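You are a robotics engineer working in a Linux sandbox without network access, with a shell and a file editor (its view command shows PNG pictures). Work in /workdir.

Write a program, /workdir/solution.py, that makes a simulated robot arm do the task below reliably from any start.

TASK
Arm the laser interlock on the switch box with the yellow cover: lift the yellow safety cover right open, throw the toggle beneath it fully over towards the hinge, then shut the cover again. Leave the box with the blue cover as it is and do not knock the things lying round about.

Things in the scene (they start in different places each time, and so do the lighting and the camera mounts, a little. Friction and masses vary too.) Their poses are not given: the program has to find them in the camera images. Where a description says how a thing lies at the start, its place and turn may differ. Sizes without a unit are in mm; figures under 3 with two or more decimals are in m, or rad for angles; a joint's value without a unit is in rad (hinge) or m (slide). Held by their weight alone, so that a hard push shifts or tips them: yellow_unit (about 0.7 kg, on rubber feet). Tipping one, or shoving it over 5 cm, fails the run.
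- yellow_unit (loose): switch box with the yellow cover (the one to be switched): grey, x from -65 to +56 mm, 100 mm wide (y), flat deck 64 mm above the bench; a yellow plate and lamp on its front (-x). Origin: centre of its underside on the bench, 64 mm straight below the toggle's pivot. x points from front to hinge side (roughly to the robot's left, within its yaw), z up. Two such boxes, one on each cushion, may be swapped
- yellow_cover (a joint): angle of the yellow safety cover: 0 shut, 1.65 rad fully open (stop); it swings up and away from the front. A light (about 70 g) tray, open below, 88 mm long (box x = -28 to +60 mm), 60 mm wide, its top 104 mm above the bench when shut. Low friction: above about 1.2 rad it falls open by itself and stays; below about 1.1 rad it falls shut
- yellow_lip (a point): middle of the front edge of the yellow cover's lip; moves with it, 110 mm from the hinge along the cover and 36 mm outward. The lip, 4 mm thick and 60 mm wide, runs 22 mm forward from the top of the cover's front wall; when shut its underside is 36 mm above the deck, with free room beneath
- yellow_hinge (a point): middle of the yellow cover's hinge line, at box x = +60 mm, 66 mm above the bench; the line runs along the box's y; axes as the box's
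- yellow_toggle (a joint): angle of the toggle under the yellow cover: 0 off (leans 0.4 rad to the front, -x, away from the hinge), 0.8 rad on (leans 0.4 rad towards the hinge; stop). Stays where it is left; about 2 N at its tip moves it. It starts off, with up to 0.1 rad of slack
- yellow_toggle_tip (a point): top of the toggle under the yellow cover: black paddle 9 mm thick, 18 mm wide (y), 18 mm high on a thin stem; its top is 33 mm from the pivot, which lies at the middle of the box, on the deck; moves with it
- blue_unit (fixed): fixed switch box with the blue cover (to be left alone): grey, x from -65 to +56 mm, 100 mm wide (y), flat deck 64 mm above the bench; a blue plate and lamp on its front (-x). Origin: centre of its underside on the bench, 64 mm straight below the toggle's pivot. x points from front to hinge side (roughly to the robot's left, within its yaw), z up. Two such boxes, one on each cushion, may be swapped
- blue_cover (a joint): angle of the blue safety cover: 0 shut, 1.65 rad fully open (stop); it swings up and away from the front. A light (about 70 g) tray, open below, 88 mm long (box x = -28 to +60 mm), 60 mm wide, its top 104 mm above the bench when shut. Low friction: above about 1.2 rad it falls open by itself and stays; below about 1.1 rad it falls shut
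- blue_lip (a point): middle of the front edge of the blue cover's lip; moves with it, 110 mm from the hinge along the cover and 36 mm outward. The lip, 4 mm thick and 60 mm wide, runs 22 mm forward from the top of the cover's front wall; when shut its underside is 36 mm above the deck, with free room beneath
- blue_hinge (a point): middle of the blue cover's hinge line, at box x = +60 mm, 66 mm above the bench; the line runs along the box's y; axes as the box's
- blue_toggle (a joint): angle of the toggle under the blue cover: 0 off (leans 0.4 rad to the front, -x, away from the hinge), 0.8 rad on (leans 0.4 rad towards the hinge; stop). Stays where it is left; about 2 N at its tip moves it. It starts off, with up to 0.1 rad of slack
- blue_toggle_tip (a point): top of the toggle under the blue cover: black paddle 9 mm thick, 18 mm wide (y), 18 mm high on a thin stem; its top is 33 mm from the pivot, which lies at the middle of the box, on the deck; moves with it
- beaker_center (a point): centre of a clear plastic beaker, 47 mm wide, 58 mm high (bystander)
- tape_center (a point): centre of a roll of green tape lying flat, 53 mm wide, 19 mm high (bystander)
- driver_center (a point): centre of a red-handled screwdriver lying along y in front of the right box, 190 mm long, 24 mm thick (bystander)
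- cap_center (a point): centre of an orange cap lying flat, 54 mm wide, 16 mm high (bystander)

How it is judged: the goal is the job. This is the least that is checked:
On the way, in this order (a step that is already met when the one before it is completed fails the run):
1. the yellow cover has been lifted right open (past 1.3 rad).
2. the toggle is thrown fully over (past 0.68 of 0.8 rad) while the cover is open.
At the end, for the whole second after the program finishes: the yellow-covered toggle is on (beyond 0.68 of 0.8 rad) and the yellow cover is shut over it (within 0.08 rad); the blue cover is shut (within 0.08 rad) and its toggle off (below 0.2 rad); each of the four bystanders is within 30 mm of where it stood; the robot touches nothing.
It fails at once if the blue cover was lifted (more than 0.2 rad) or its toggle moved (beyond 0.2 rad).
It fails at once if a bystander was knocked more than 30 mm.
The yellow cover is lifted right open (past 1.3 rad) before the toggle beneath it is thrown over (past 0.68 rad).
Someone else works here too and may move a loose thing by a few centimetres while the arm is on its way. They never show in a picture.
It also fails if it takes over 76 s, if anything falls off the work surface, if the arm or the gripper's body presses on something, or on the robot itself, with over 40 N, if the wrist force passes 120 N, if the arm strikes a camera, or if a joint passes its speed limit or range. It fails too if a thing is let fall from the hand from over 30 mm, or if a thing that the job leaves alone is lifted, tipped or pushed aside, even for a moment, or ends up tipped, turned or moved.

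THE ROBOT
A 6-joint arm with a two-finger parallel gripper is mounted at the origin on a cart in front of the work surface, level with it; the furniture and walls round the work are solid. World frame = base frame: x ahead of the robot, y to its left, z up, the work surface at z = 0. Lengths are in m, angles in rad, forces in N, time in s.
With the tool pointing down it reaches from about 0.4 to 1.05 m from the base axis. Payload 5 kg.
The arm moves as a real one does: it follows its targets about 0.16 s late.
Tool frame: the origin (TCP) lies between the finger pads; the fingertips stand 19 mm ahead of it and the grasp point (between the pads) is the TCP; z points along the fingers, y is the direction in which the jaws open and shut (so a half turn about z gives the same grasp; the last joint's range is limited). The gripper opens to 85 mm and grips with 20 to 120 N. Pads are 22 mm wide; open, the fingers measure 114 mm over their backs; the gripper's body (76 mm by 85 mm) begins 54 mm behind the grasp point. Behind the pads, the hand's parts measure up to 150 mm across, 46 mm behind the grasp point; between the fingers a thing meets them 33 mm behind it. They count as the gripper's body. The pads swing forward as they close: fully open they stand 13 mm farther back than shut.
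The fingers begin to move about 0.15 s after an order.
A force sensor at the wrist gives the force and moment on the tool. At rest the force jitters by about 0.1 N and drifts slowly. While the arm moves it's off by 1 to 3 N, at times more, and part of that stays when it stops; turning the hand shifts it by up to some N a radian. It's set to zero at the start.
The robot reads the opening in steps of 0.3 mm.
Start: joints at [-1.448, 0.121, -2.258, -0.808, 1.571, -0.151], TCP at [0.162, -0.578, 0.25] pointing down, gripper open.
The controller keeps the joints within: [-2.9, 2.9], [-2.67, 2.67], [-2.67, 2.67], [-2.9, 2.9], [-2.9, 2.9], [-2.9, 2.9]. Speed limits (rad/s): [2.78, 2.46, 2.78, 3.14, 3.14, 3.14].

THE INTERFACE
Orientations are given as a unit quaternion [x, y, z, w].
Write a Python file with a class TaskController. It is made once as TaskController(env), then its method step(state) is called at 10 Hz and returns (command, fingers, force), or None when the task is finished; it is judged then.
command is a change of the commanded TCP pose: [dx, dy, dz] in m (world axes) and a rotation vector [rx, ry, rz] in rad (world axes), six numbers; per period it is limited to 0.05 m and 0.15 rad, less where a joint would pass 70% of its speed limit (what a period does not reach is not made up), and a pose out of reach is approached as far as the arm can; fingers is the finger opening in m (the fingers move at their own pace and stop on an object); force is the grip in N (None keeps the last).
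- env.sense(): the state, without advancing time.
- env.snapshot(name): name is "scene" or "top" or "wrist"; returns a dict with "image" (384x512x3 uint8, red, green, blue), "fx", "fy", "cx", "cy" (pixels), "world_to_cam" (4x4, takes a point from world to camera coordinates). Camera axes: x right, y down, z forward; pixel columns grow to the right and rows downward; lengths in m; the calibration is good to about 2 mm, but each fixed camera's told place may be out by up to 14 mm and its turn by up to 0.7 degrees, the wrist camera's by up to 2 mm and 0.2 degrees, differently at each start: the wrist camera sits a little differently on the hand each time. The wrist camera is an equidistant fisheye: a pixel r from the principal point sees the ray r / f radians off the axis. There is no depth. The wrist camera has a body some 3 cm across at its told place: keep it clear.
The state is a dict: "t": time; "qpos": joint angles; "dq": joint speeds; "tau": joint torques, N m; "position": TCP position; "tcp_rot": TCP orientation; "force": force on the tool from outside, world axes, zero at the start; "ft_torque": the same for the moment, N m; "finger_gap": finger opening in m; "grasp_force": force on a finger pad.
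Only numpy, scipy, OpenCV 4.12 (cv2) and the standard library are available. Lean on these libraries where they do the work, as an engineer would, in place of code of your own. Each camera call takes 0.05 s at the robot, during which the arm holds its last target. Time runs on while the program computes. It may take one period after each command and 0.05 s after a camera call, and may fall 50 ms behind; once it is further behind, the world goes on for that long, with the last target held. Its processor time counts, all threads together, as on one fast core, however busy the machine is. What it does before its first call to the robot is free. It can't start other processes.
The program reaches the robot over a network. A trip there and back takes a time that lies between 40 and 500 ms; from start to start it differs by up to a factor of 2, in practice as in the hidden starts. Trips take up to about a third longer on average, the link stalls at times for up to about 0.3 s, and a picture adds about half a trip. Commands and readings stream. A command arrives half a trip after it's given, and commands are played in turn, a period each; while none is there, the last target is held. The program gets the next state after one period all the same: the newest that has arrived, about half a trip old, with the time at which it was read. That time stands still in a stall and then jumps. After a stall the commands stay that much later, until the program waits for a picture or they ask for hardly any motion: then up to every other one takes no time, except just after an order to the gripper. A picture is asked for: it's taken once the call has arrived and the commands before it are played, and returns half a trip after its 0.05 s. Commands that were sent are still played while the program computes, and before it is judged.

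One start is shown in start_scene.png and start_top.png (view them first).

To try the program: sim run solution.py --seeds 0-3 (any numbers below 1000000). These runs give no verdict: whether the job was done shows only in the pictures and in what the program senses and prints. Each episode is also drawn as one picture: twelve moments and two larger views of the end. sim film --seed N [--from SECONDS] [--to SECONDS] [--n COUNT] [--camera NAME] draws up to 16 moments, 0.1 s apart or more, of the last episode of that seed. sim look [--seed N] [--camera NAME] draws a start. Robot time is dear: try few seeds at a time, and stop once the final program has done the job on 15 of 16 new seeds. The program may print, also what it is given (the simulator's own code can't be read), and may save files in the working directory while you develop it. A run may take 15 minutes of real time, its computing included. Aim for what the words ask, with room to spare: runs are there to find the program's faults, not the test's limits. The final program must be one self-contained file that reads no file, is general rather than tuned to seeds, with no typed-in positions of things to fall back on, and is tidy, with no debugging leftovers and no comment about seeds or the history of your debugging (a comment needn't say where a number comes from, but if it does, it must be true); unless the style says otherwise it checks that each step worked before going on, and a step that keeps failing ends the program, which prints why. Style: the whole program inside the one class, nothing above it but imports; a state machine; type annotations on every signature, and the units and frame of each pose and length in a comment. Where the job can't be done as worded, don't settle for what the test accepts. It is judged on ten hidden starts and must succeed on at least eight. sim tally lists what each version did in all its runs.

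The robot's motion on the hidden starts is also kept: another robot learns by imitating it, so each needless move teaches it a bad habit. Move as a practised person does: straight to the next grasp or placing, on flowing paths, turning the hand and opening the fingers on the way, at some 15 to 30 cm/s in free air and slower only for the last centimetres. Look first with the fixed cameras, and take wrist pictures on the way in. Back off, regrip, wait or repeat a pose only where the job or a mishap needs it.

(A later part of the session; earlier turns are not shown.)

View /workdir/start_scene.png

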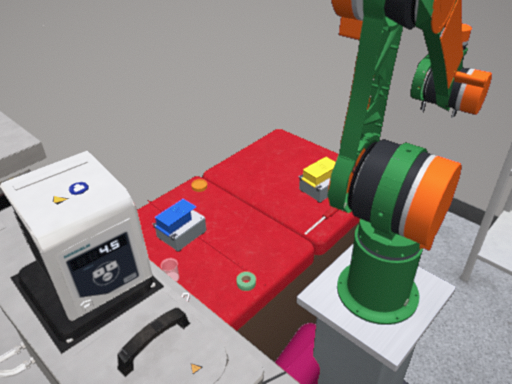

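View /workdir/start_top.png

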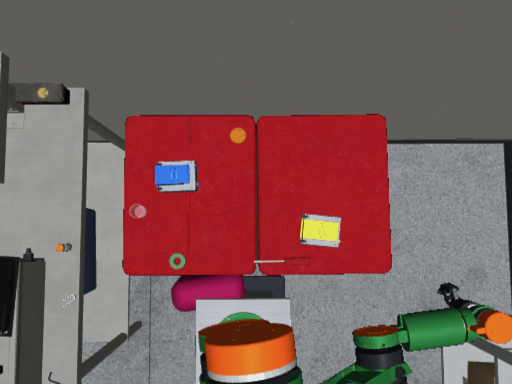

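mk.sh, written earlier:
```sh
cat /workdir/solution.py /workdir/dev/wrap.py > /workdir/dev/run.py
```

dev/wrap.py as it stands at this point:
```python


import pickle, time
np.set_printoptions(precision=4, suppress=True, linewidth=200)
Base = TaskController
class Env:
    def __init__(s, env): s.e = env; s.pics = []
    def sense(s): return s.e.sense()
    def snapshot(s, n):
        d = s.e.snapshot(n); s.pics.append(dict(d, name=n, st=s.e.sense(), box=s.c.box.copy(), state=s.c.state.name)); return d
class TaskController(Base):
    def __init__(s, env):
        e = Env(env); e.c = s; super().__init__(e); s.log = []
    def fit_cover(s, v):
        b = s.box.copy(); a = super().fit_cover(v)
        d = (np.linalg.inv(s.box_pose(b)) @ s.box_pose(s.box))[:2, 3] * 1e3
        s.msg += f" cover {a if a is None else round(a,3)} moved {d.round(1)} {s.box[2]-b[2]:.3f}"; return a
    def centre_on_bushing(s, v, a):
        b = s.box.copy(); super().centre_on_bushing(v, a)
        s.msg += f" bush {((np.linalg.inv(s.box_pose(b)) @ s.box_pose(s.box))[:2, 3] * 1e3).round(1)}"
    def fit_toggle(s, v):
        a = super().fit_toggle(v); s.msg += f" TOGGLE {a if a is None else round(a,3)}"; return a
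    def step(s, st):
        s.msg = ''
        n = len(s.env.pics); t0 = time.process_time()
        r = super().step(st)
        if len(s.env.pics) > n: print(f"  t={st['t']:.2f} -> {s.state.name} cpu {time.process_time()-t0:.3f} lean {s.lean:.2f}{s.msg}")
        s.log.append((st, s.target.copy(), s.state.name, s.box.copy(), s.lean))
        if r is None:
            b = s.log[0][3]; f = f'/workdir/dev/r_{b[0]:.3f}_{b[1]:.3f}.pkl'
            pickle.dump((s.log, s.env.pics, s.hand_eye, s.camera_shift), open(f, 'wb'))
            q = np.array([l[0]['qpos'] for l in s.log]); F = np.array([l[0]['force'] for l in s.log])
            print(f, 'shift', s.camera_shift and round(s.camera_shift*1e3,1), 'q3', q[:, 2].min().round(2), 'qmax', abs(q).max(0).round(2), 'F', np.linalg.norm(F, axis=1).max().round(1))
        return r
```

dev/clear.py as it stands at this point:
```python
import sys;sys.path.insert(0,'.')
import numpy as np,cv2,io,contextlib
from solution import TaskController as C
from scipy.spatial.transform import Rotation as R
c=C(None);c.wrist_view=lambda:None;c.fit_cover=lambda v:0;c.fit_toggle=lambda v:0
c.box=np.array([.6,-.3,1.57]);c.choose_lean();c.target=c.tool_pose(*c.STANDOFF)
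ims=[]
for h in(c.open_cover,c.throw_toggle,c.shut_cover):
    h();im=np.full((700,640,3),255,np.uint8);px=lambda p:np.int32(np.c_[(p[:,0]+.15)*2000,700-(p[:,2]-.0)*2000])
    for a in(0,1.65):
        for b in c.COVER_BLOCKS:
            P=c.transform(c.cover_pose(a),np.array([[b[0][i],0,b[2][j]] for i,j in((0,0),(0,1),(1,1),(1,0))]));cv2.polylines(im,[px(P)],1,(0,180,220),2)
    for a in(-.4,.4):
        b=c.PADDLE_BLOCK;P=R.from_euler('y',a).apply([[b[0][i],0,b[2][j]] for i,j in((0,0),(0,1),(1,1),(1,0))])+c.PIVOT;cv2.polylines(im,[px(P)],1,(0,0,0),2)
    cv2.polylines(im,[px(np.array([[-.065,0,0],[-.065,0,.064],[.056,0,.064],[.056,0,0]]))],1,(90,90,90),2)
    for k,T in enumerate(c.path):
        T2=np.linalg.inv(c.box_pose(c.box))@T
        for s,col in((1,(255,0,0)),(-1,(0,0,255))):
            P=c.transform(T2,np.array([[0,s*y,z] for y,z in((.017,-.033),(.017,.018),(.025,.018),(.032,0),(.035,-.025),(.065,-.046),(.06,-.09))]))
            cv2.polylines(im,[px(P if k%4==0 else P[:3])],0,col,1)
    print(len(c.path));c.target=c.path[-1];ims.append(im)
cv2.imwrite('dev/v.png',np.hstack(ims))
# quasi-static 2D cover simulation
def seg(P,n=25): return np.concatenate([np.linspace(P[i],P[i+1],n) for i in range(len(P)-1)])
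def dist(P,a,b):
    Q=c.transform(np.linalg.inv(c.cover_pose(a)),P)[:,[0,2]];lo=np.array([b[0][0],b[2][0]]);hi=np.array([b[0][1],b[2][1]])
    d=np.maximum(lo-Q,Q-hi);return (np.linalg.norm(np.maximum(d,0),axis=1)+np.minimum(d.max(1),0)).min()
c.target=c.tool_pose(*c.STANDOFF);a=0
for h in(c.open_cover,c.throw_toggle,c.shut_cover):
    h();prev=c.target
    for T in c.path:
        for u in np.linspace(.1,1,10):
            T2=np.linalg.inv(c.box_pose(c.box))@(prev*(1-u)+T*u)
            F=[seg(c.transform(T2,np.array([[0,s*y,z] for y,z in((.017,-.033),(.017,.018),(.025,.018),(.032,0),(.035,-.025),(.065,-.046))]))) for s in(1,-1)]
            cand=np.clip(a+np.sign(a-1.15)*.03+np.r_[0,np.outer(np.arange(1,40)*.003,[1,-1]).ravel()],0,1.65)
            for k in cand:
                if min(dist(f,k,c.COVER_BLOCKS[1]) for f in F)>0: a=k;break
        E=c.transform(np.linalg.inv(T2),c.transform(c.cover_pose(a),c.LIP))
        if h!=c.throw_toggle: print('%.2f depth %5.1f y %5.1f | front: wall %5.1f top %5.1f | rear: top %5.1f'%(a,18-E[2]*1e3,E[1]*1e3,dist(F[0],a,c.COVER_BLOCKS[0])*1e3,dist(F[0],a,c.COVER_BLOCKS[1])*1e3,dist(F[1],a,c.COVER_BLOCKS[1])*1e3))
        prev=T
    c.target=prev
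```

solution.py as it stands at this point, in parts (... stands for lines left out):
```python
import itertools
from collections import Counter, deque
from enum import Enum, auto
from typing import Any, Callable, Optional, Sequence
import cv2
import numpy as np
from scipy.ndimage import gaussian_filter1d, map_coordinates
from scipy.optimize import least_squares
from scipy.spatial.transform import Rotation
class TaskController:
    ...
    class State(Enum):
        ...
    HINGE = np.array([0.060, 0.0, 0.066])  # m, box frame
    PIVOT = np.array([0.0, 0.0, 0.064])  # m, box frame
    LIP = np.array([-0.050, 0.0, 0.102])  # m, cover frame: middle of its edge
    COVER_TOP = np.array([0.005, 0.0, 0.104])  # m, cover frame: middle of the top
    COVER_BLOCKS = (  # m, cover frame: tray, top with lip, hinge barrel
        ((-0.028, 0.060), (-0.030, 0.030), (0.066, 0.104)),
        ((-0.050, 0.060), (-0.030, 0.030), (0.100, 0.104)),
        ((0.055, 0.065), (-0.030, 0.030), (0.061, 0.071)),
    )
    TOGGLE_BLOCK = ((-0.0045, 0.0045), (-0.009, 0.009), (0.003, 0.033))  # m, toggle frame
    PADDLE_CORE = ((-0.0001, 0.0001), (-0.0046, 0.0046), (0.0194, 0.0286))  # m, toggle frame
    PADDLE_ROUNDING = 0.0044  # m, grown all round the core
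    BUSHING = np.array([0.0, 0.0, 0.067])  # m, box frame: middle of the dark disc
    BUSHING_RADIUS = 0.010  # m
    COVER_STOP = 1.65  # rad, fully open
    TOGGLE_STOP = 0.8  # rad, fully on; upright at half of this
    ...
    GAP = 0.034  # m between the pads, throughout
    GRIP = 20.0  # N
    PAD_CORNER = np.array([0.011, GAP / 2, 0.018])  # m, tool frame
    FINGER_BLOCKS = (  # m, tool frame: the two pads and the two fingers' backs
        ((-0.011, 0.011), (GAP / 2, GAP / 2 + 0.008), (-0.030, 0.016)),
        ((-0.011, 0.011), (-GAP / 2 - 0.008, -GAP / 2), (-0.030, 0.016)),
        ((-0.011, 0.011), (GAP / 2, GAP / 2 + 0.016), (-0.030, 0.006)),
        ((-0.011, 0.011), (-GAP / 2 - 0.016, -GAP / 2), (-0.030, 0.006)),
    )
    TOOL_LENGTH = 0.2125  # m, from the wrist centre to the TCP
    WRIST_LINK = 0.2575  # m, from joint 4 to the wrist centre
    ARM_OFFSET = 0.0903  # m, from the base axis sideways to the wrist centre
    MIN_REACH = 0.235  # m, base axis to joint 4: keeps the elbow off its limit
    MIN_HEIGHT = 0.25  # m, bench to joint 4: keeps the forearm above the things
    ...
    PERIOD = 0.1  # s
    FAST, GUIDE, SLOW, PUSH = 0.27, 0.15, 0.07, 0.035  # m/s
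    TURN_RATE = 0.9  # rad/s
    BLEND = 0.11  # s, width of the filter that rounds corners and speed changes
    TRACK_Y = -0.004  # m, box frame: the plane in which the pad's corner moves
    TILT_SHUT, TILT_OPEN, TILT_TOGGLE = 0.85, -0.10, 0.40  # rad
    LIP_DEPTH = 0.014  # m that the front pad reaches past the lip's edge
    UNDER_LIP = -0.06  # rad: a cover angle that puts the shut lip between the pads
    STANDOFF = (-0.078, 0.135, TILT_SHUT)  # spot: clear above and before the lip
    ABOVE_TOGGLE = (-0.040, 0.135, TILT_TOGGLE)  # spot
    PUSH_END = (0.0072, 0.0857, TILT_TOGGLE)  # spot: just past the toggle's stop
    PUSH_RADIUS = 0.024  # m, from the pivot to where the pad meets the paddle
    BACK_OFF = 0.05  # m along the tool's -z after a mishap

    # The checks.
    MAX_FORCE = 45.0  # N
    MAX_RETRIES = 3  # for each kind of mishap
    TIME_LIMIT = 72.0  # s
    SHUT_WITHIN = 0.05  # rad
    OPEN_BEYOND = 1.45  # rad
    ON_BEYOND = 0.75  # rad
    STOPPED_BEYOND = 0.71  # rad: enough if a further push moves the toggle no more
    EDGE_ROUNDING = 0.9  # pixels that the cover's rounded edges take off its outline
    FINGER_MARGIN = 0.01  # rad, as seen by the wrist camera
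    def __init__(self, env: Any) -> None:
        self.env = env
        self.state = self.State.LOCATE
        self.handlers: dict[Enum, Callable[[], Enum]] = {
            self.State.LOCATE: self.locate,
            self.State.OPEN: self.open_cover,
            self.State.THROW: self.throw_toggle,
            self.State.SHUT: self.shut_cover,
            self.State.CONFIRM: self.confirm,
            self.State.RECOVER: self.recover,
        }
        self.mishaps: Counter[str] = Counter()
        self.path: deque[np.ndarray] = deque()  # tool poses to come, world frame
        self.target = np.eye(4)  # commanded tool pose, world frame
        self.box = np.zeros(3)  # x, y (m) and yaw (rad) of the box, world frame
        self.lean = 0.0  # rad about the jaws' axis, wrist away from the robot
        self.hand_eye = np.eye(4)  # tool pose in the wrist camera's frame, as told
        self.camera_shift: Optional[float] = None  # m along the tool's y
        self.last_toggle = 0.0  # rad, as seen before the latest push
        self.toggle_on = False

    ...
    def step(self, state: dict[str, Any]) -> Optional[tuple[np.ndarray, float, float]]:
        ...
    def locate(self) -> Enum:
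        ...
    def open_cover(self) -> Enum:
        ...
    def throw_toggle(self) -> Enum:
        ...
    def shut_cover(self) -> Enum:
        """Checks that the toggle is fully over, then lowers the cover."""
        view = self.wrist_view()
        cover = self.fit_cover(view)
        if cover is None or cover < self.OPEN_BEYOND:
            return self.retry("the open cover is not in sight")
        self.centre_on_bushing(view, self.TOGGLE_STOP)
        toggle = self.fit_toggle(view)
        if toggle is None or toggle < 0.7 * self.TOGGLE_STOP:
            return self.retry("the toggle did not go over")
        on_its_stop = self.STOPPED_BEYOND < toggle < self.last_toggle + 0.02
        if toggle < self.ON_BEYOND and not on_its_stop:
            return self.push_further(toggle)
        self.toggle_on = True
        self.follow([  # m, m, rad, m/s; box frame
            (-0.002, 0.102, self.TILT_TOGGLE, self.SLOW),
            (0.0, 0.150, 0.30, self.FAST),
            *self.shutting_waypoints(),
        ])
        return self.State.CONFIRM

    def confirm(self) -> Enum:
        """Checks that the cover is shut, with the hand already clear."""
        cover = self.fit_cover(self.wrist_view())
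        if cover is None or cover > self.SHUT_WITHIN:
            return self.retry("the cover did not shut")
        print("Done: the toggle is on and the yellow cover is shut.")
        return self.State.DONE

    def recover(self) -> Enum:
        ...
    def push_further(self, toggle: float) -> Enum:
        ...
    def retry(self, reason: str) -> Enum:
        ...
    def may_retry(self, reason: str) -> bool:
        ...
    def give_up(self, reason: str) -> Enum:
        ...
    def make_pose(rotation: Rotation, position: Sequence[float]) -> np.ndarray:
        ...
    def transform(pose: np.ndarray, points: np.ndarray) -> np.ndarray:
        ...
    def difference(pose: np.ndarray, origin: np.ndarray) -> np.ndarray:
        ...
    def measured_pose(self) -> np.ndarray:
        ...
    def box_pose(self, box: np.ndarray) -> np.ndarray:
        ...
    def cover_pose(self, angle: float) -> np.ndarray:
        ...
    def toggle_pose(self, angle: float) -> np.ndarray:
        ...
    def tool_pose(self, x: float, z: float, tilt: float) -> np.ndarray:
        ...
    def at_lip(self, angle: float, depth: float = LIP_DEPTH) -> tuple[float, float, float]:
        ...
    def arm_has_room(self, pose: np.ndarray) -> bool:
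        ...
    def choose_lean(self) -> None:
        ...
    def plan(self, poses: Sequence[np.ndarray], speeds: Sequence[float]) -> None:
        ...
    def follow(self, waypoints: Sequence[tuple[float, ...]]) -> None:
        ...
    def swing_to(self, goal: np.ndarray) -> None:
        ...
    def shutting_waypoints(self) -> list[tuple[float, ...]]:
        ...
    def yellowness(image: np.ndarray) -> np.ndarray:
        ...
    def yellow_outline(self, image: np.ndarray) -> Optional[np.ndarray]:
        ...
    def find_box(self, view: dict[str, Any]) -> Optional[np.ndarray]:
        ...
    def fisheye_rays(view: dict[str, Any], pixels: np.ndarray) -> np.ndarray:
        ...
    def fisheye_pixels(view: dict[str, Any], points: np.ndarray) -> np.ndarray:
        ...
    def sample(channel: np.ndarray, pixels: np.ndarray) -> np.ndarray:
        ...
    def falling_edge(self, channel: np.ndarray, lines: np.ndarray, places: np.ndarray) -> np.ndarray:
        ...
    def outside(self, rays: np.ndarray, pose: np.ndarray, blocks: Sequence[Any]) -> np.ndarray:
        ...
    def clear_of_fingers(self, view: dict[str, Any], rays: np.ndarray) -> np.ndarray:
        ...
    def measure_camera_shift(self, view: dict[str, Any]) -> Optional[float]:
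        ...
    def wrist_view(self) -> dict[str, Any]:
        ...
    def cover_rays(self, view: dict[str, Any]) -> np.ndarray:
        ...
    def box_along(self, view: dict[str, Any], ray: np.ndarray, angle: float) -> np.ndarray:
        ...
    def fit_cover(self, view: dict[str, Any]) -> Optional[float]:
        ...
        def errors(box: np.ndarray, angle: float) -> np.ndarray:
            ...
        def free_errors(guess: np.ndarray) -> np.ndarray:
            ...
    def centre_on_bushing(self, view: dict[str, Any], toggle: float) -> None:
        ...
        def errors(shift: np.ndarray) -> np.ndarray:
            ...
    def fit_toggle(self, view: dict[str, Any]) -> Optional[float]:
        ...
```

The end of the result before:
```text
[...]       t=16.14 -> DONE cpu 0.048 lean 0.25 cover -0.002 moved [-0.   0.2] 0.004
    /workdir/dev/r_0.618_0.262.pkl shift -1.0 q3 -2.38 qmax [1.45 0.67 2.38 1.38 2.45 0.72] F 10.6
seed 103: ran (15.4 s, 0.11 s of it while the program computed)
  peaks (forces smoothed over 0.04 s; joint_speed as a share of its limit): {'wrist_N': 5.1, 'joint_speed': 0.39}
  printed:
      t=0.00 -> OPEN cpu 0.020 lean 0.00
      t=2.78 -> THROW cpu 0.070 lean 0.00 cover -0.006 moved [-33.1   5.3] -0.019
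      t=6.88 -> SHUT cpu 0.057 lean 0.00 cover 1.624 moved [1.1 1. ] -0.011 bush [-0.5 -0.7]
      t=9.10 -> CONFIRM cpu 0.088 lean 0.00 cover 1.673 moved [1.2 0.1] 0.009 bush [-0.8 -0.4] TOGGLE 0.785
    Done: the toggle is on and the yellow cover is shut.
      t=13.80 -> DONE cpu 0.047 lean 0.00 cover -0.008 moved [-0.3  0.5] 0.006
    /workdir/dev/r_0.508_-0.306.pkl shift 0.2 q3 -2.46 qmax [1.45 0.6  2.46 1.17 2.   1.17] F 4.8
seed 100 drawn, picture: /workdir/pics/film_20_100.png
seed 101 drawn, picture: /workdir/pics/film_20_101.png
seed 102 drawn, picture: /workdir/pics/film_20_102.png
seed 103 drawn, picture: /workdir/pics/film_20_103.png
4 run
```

```bash
cd /workdir; sim film --seed 100 --from 12.9 --to 15.6 --n 16 --camera wrist; sim film --seed 103 --from 0 --to 4.2 --n 12 --camera top
```

```text
picture: /workdir/pics/part_0_100.png
picture: /workdir/pics/part_1_103.png
```

View /workdir/pics/part_0_100.png

View /workdir/pics/part_1_103.png

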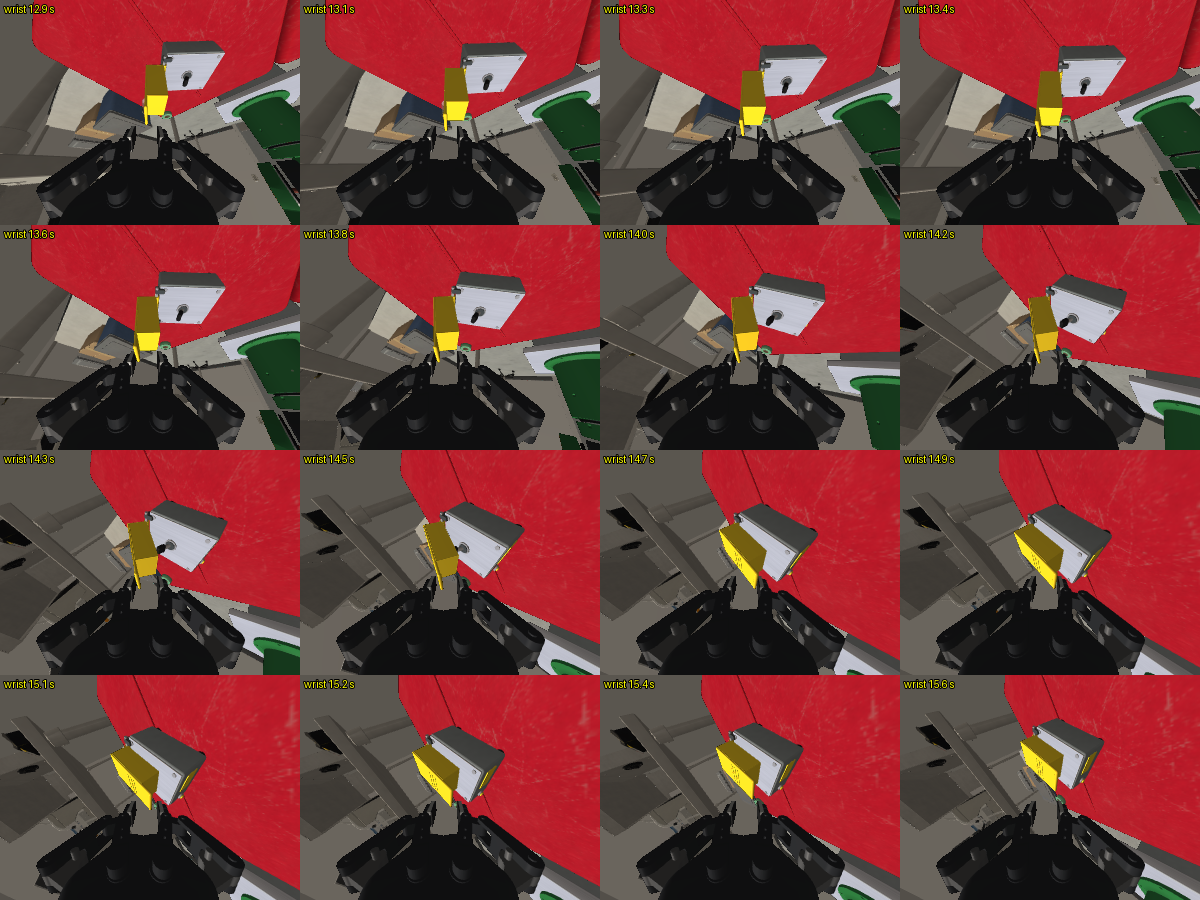

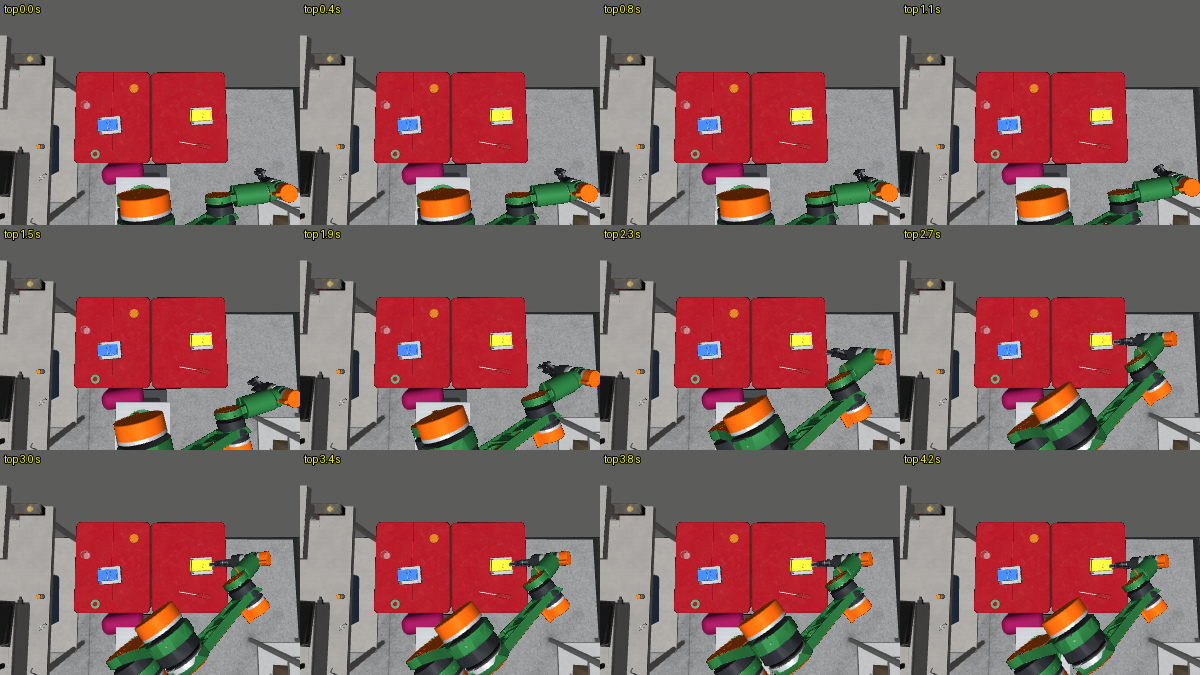

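```bash
cd /workdir; python3 - <<'E'
s=open('solution.py').read()
def rep(a,b):
    global s
    assert s.count(a)==1,a
    s=s.replace(a,b)
rep("STANDOFF = (-0.078, 0.135,","STANDOFF = (-0.090, 0.140,")
rep("        self.toggle_on = False\n","        self.toggle_on = False\n")
rep("""        self.toggle_on = True
""","""        self.toggle_on = True
        print(f"The toggle is on, at {toggle:.2f} rad.")
""")
rep("""print("Done: the toggle is on and the yellow cover is shut.")""","""print(f"Done: the cover is shut, at {cover:.2f} rad.")""")
open('solution.py','w').write(s)
E
python3 - <<'E'
s=open('/workdir/dev/wrap.py').read()
s=s.replace("        if r is None:\n","""        if r is None:
            top = s.env.snapshot('top'); e = s.find_box(top); print('top start/end', s.log[0][3], e)
""")
open('/workdir/dev/wrap.py','w').write(s)
E
sh dev/mk.sh; cat > dev/fault.py <<'E'

Base2 = TaskController
class TaskController(Base2):
    done = ()
    def follow(s, w):
        k = s.state.name
        if k in ('OPEN', 'THROW', 'SHUT') and k not in s.done:
            s.done += (k,); print('INJECT', k)
            if k == 'OPEN': s.TRACK_Y = -0.065
            if k == 'THROW': w = w[:-1] + [(0.0025, 0.0865, 0.4, s.PUSH)]
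            if k == 'SHUT': w = w[:3] + [(0.0, 0.19, 0.5, s.GUIDE), w[-1]]
        super().follow(w); s.TRACK_Y = -0.004
E
cat dev/run.py dev/fault.py | sed 's#dev/r_#dev/f_#' > dev/runf.py; sim run dev/runf.py --seeds 104-105; sed -i 's/^c=C(None);c.wrist_view=lambda:None;c.fit_cover=lambda v:0;c.fit_toggle=lambda v:0/c=C(None)/' dev/clear.py; python3 dev/sweep.py | awk '{print}' | sort -k11 | grep -E "lean 0.(8|9)"
```

```text
seed 104: ran (29.67 s, 0.21 s of it while the program computed)
  peaks (forces smoothed over 0.04 s; joint_speed as a share of its limit): {'wrist_N': 6.43, 'joint_speed': 0.33}
  printed:
      t=0.00 -> OPEN cpu 0.022 lean 0.10
    INJECT OPEN
      t=4.33 -> THROW cpu 0.051 lean 0.15 cover -0.0 moved [  2.8 -16.3] -0.022
    Mishap: the cover did not open.
      t=8.63 -> RECOVER cpu 0.099 lean 0.15 cover 0.03 moved [0.9 0.6] -0.002
      t=10.15 -> OPEN cpu 0.089 lean 0.15 cover 0.03 moved [-0.2 -0.2] -0.000
      t=11.62 -> THROW cpu 0.066 lean 0.15 cover -0.0 moved [-0.7 -0.3] 0.004
    INJECT THROW
      t=15.55 -> SHUT cpu 0.064 lean 0.15 cover 1.624 moved [1.7 0.6] 0.001 bush [-1.2 -0.4]
    Mishap: the toggle stops short.
      t=17.57 -> SHUT cpu 0.078 lean 0.15 cover 1.622 moved [ 1.  -0.4] 0.012 bush [-1.7  0.7] TOGGLE 0.665
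    The toggle is on, at 0.82 rad.
    INJECT SHUT
      t=18.51 -> CONFIRM cpu 0.094 lean 0.15 cover 1.624 moved [ 1.6 -0.6] -0.001 bush [-1.7  0.6] TOGGLE 0.815
    Mishap: the cover did not shut.
      t=21.15 -> RECOVER cpu 0.090 lean 0.15 cover 1.602 moved [2.6 1.9] -0.032
      t=22.67 -> CONFIRM cpu 0.039 lean 0.15 cover 1.602 moved [0.1 0.1] -0.002
    Done: the cover is shut, at -0.00 rad.
      t=27.60 -> DONE cpu 0.041 lean 0.15 cover -0.003 moved [-2.5 -2.5] 0.021
    top start/end [0.5924 0.1397 1.1594] [0.5921 0.1391 1.1594]
    /workdir/dev/f_0.592_0.140.pkl shift -1.0 q3 -2.52 qmax [1.45 0.67 2.52 1.51 2.43 0.67] F 6.5
seed 105: ran (29.67 s, 0.23 s of it while the program computed)
  peaks (forces smoothed over 0.04 s; joint_speed as a share of its limit): {'wrist_N': 10.39, 'joint_speed': 0.33}
  printed:
      t=0.00 -> OPEN cpu 0.017 lean 0.00
    INJECT OPEN
      t=4.40 -> THROW cpu 0.046 lean 0.00 cover 0.002 moved [-18.8  11.9] -0.003
    Mishap: the cover did not open.
      t=8.52 -> RECOVER cpu 0.085 lean 0.00 cover 0.021 moved [0.1 0.2] -0.001
      t=9.97 -> OPEN cpu 0.129 lean 0.00 cover 0.031 moved [0.3 0. ] -0.001
      t=11.12 -> THROW cpu 0.065 lean 0.00 cover -0.005 moved [-0.1 -0.2] 0.003
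    INJECT THROW
      t=15.42 -> SHUT cpu 0.067 lean 0.00 cover 1.63 moved [1.  0.7] -0.003 bush [-1.8 -0.8]
    Mishap: the toggle stops short.
      t=17.57 -> SHUT cpu 0.095 lean 0.00 cover 1.615 moved [ 1.7 -1. ] 0.018 bush [-1.9  0.8] TOGGLE 0.68
    The toggle is on, at 0.80 rad.
    INJECT SHUT
      t=18.53 -> CONFIRM cpu 0.093 lean 0.00 cover 1.629 moved [ 1.8 -0.6] -0.002 bush [-1.9  0.7] TOGGLE 0.8
    Mishap: the cover did not shut.
      t=21.18 -> RECOVER cpu 0.091 lean 0.00 cover 1.594 moved [4.  2.6] -0.032
      t=22.67 -> CONFIRM cpu 0.064 lean 0.00 cover 1.602 moved [0.3 0.1] -0.001
    Done: the cover is shut, at -0.00 rad.
      t=27.67 -> DONE cpu 0.037 lean 0.00 cover -0.004 moved [-3.3 -2.6] 0.020
    top start/end [0.5862 0.1479 1.4127] [0.5862 0.1479 1.4127]
    /workdir/dev/f_0.586_0.148.pkl shift 1.3 q3 -2.48 qmax [1.45 0.6  2.48 1.45 2.41 0.46] F 10.6
seed 104 drawn, picture: /workdir/pics/film_22_104.png
seed 105 drawn, picture: /workdir/pics/film_22_105.png
2 run
0.41 0.12 -0.9 lean 0.90 [1.45 0.24 2.51 0.81 2.43 0.66] q5min 1.57 reach 0.240 speed 0.37 n 134
0.4 0.24 -0.9 lean 0.90 [1.45 0.29 2.72 0.81 2.61 0.85] q5min 1.57 reach 0.161 speed 0.36 n 141
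0.4 -0.15 0.6 lean 0.80 [1.45 0.53 2.44 0.81 1.57 1.22] q5min 1.02 reach 0.249 speed 0.33 n 131
0.33 -0.3 0.6 lean 0.90 [1.45 0.53 2.64 0.8  1.57 1.33] q5min 0.77 reach 0.184 speed 0.38 n 131
```

```bash
cd /workdir; sim run solution.py --seeds 200-207
```

```text
seed 200: ran (16.8 s)
  peaks (forces smoothed over 0.04 s; joint_speed as a share of its limit): {'wrist_N': 15.01, 'joint_speed': 0.39}
  printed:
    The toggle is on, at 0.80 rad.
    Done: the cover is shut, at -0.01 rad.
seed 201: ran (17.48 s)
  peaks (forces smoothed over 0.04 s; joint_speed as a share of its limit): {'wrist_N': 17.11, 'joint_speed': 0.35}
  printed:
    The toggle is on, at 0.80 rad.
    Done: the cover is shut, at -0.00 rad.
seed 202: ran (16.28 s)
  peaks (forces smoothed over 0.04 s; joint_speed as a share of its limit): {'wrist_N': 12.95, 'joint_speed': 0.3}
  printed:
    The toggle is on, at 0.82 rad.
    Done: the cover is shut, at -0.01 rad.
seed 203: ran (17.1 s)
  peaks (forces smoothed over 0.04 s; joint_speed as a share of its limit): {'wrist_N': 8.67, 'joint_speed': 0.31}
  printed:
    The toggle is on, at 0.79 rad.
    Done: the cover is shut, at -0.01 rad.
seed 204: ran (17.21 s)
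  peaks (forces smoothed over 0.04 s; joint_speed as a share of its limit): {'wrist_N': 14.68, 'joint_speed': 0.36}
  printed:
    The toggle is on, at 0.80 rad.
    Done: the cover is shut, at -0.00 rad.
seed 205: ran (17.9 s)
  peaks (forces smoothed over 0.04 s; joint_speed as a share of its limit): {'wrist_N': 14.48, 'joint_speed': 0.29}
  printed:
    The toggle is on, at 0.82 rad.
    Done: the cover is shut, at 0.00 rad.
seed 206: ran (16.94 s)
  peaks (forces smoothed over 0.04 s; joint_speed as a share of its limit): {'wrist_N': 17.41, 'joint_speed': 0.32}
  printed:
    The toggle is on, at 0.80 rad.
    Done: the cover is shut, at -0.00 rad.
seed 207: ran (17.17 s)
  peaks (forces smoothed over 0.04 s; joint_speed as a share of its limit): {'wrist_N': 10.63, 'joint_speed': 0.28}
  printed:
    The toggle is on, at 0.79 rad.
    Done: the cover is shut, at -0.01 rad.
seed 200 drawn, picture: /workdir/pics/film_30_200.png
seed 201 drawn, picture: /workdir/pics/film_30_201.png
seed 202 drawn, picture: /workdir/pics/film_30_202.png
seed 203 drawn, picture: /workdir/pics/film_30_203.png
seed 204 drawn, picture: /workdir/pics/film_30_204.png
seed 205 drawn, picture: /workdir/pics/film_30_205.png
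seed 206 drawn, picture: /workdir/pics/film_30_206.png
seed 207 drawn, picture: /workdir/pics/film_30_207.png
8 run
```

```bash
cd /workdir; sim run solution.py --seeds 208-215 | grep -v drawn
python3 - <<'E'
import cv2,numpy as np,glob,subprocess,re
ends=[];cmp=[]
for s in range(200,216):
    f=glob.glob(f'pics/film_*_{s}.png')[0];im=cv2.imread(f)
    p=subprocess.run(['sim','look','--seed',str(s),'--camera','top'],capture_output=True,text=True).stdout.split()[-1]
    a=cv2.resize(cv2.imread(p),(600,450))[110:350,120:490];b=im[675:1125,600:1200][110:350,120:490]
    cmp.append(cv2.addWeighted(a,.5,b,.5,0));cv2.putText(cmp[-1],str(s),(5,20),0,.6,(255,255,255),2)
    ends.append(cv2.resize(im[675:1125,:600],(400,300)))
cv2.imwrite('dev/v.png',np.vstack([np.hstack(cmp[i:i+4]) for i in range(0,16,4)]))
cv2.imwrite('dev/w.png',np.vstack([np.hstack(ends[i:i+4]) for i in range(0,16,4)]))
E
```

View /workdir/dev/v.png

View /workdir/dev/w.png

```text
seed 208: ran (16.73 s)
  peaks (forces smoothed over 0.04 s; joint_speed as a share of its limit): {'wrist_N': 18.25, 'joint_speed': 0.3}
  printed:
    The toggle is on, at 0.82 rad.
    Done: the cover is shut, at -0.00 rad.
seed 209: ran (15.76 s)
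  peaks (forces smoothed over 0.04 s; joint_speed as a share of its limit): {'wrist_N': 8.28, 'joint_speed': 0.28}
  printed:
    The toggle is on, at 0.79 rad.
    Done: the cover is shut, at -0.01 rad.
seed 210: ran (16.12 s)
  peaks (forces smoothed over 0.04 s; joint_speed as a share of its limit): {'wrist_N': 6.82, 'joint_speed': 0.31}
  printed:
    Mishap: the toggle stops short.
    The toggle is on, at 0.79 rad.
    Done: the cover is shut, at -0.01 rad.
seed 211: ran (17.34 s)
  peaks (forces smoothed over 0.04 s; joint_speed as a share of its limit): {'wrist_N': 15.73, 'joint_speed': 0.27}
  printed:
    The toggle is on, at 0.80 rad.
    Done: the cover is shut, at -0.00 rad.
seed 212: ran (14.84 s)
  peaks (forces smoothed over 0.04 s; joint_speed as a share of its limit): {'wrist_N': 5.61, 'joint_speed': 0.3}
  printed:
    The toggle is on, at 0.79 rad.
    Done: the cover is shut, at -0.01 rad.
seed 213: ran (16.12 s)
  peaks (forces smoothed over 0.04 s; joint_speed as a share of its limit): {'wrist_N': 4.24, 'joint_speed': 0.29}
  printed:
    The toggle is on, at 0.79 rad.
    Done: the cover is shut, at -0.01 rad.
seed 214: ran (16.37 s)
  peaks (forces smoothed over 0.04 s; joint_speed as a share of its limit): {'wrist_N': 9.28, 'joint_speed': 0.29}
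  printed:
    The toggle is on, at 0.80 rad.
    Done: the cover is shut, at -0.01 rad.
seed 215: ran (16.72 s)
  peaks (forces smoothed over 0.04 s; joint_speed as a share of its limit): {'wrist_N': 17.52, 'joint_speed': 0.29}
  printed:
    The toggle is on, at 0.82 rad.
    Done: the cover is shut, at -0.01 rad.
8 run
```

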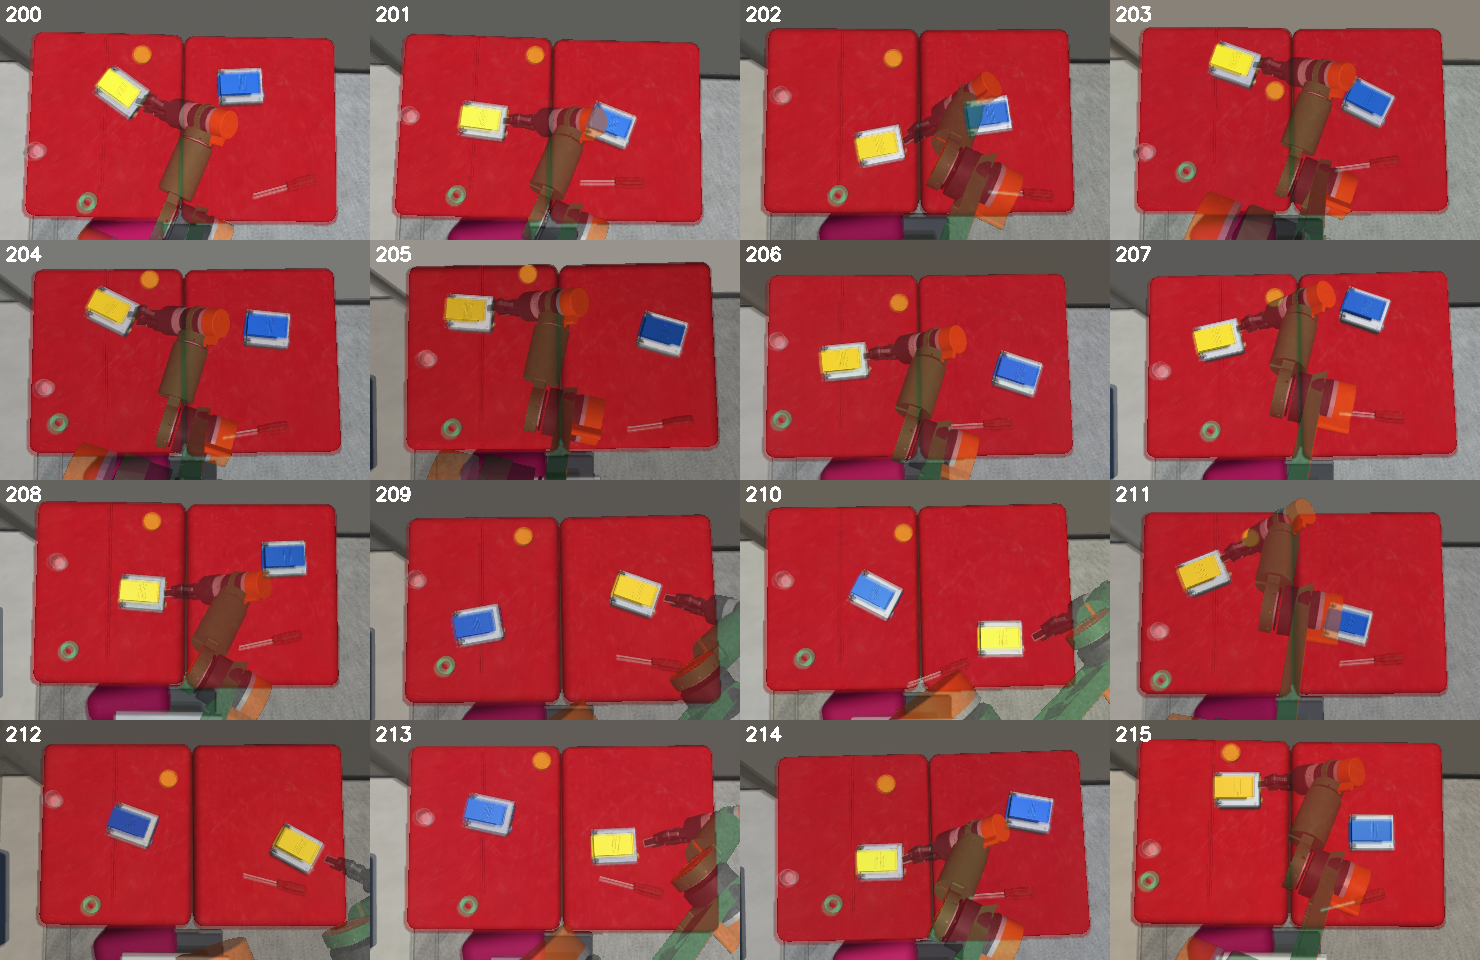

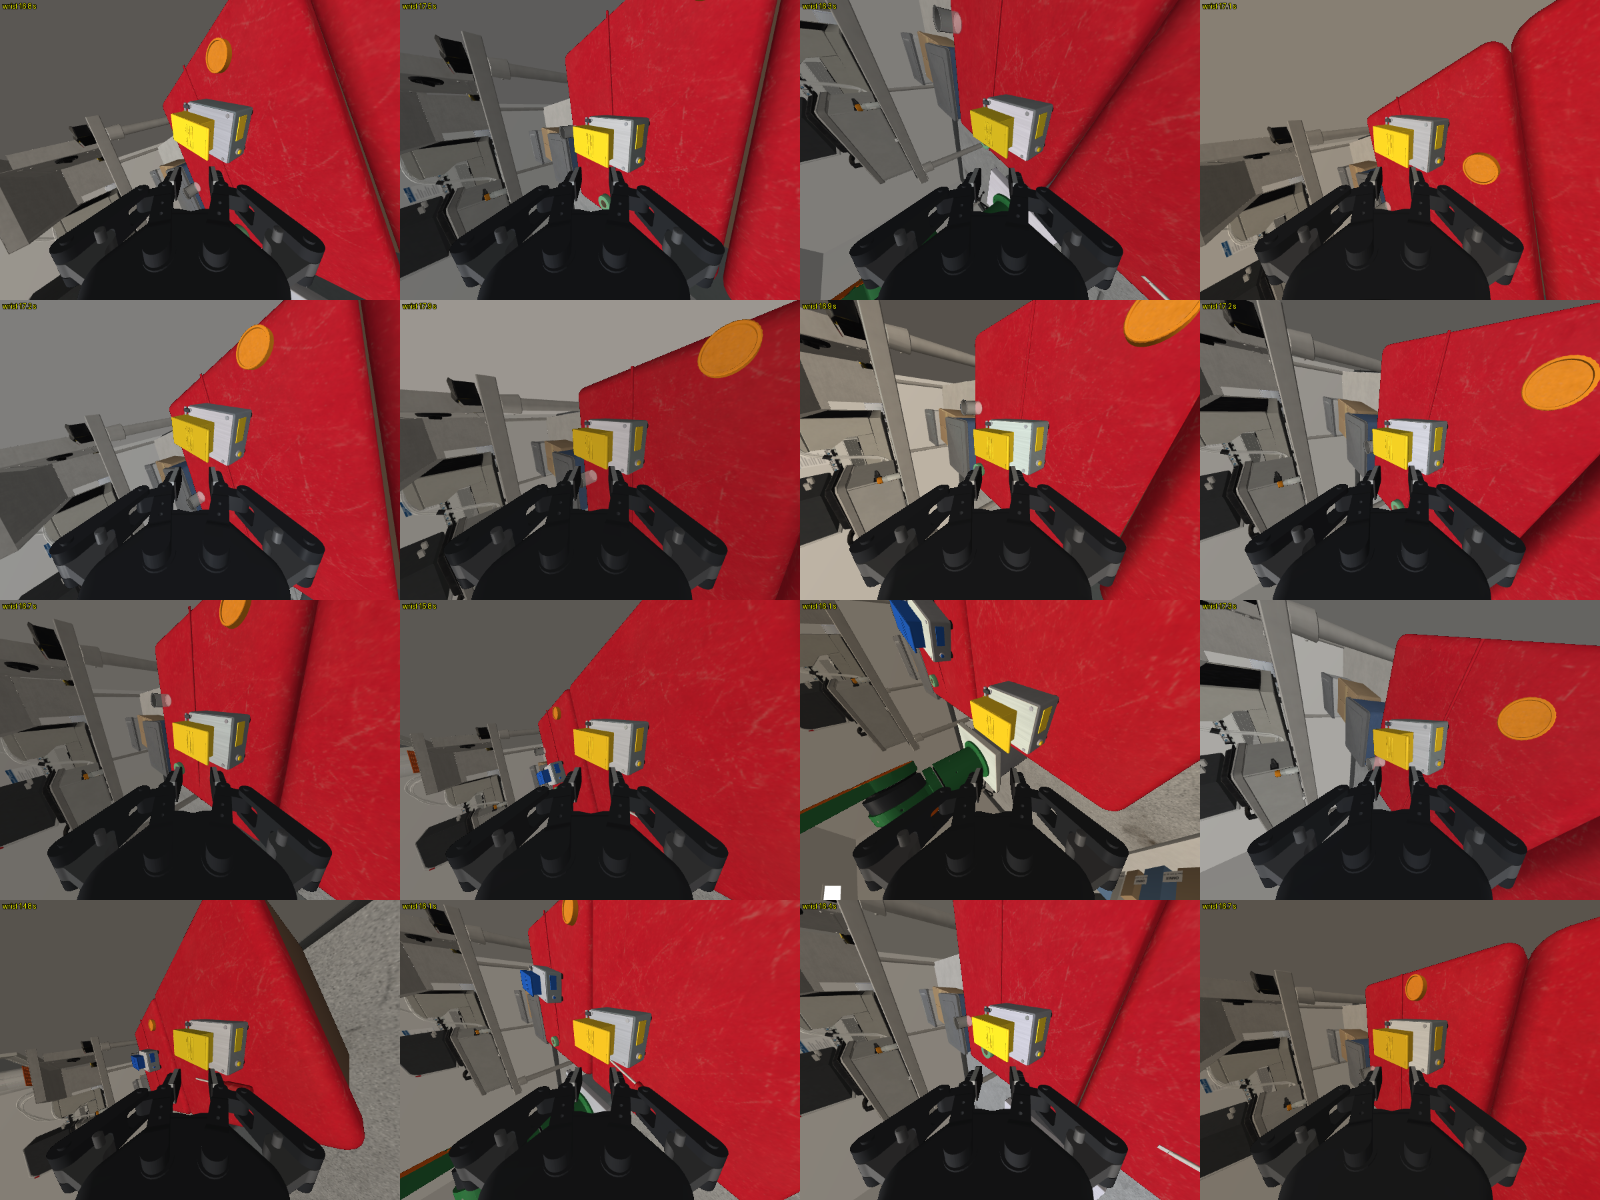

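```bash
cd /workdir; python3 - <<'E'
import ast
src=open('solution.py').read();t=ast.parse(src)
print([type(n).__name__ for n in t.body])
print('unannotated:',[f.name for f in ast.walk(t) if isinstance(f,ast.FunctionDef) and (f.returns is None or any(a.annotation is None for a in f.args.args if a.arg!='self'))],'lambdas',sum(isinstance(n,ast.Lambda) for n in ast.walk(t)))
names=[x.id for n in t.body[-1].body if isinstance(n,ast.Assign) for x in ast.walk(n.targets[0]) if isinstance(x,ast.Name)]
print('unused:',[n for n in names if src.count(n)<2],len(src.splitlines()))
E
grep -niE "seed|debug|dbg|open\(" solution.py; sim tally
```

```text
['Import', 'ImportFrom', 'ImportFrom', 'ImportFrom', 'Import', 'Import', 'ImportFrom', 'ImportFrom', 'ImportFrom', 'ClassDef']
unannotated: [] lambdas 0
unused: [] 583
version 1, dev/probe0.py: 4 runs, on seeds 0-3; peak wrist force 0 N, highest fall 0 mm, largest shift of a thing to be left alone 0 mm
version 2, dev/probe1.py: 3 runs, on seeds 0-2; peak wrist force 1 N, highest fall 0 mm, largest shift of a thing to be left alone 0 mm
version 3, dev/run.py: 2 runs, on seeds 1,11; peak wrist force 4 N, highest fall 0 mm, largest shift of a thing to be left alone 0 mm
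version 4, dev/runcal.py: 3 runs, on seeds 1,28,31; peak wrist force 18 N, highest fall 0 mm, largest shift of a thing to be left alone 0 mm
version 5, dev/run.py: 4 runs, on seeds 100-103; peak wrist force 34 N, highest fall 0 mm, largest shift of a thing to be left alone 0 mm
version 6, dev/run.py: 4 runs, on seeds 100-103; peak wrist force 11 N, highest fall 0 mm, largest shift of a thing to be left alone 0 mm
version 7, dev/runf.py: 2 runs, on seeds 104-105; peak wrist force 10 N, highest fall 0 mm, largest shift of a thing to be left alone 0 mm
version 8, solution.py as it stands: 16 runs, on seeds 200-215; peak wrist force 18 N, highest fall 0 mm, largest shift of a thing to be left alone 0 mm
```

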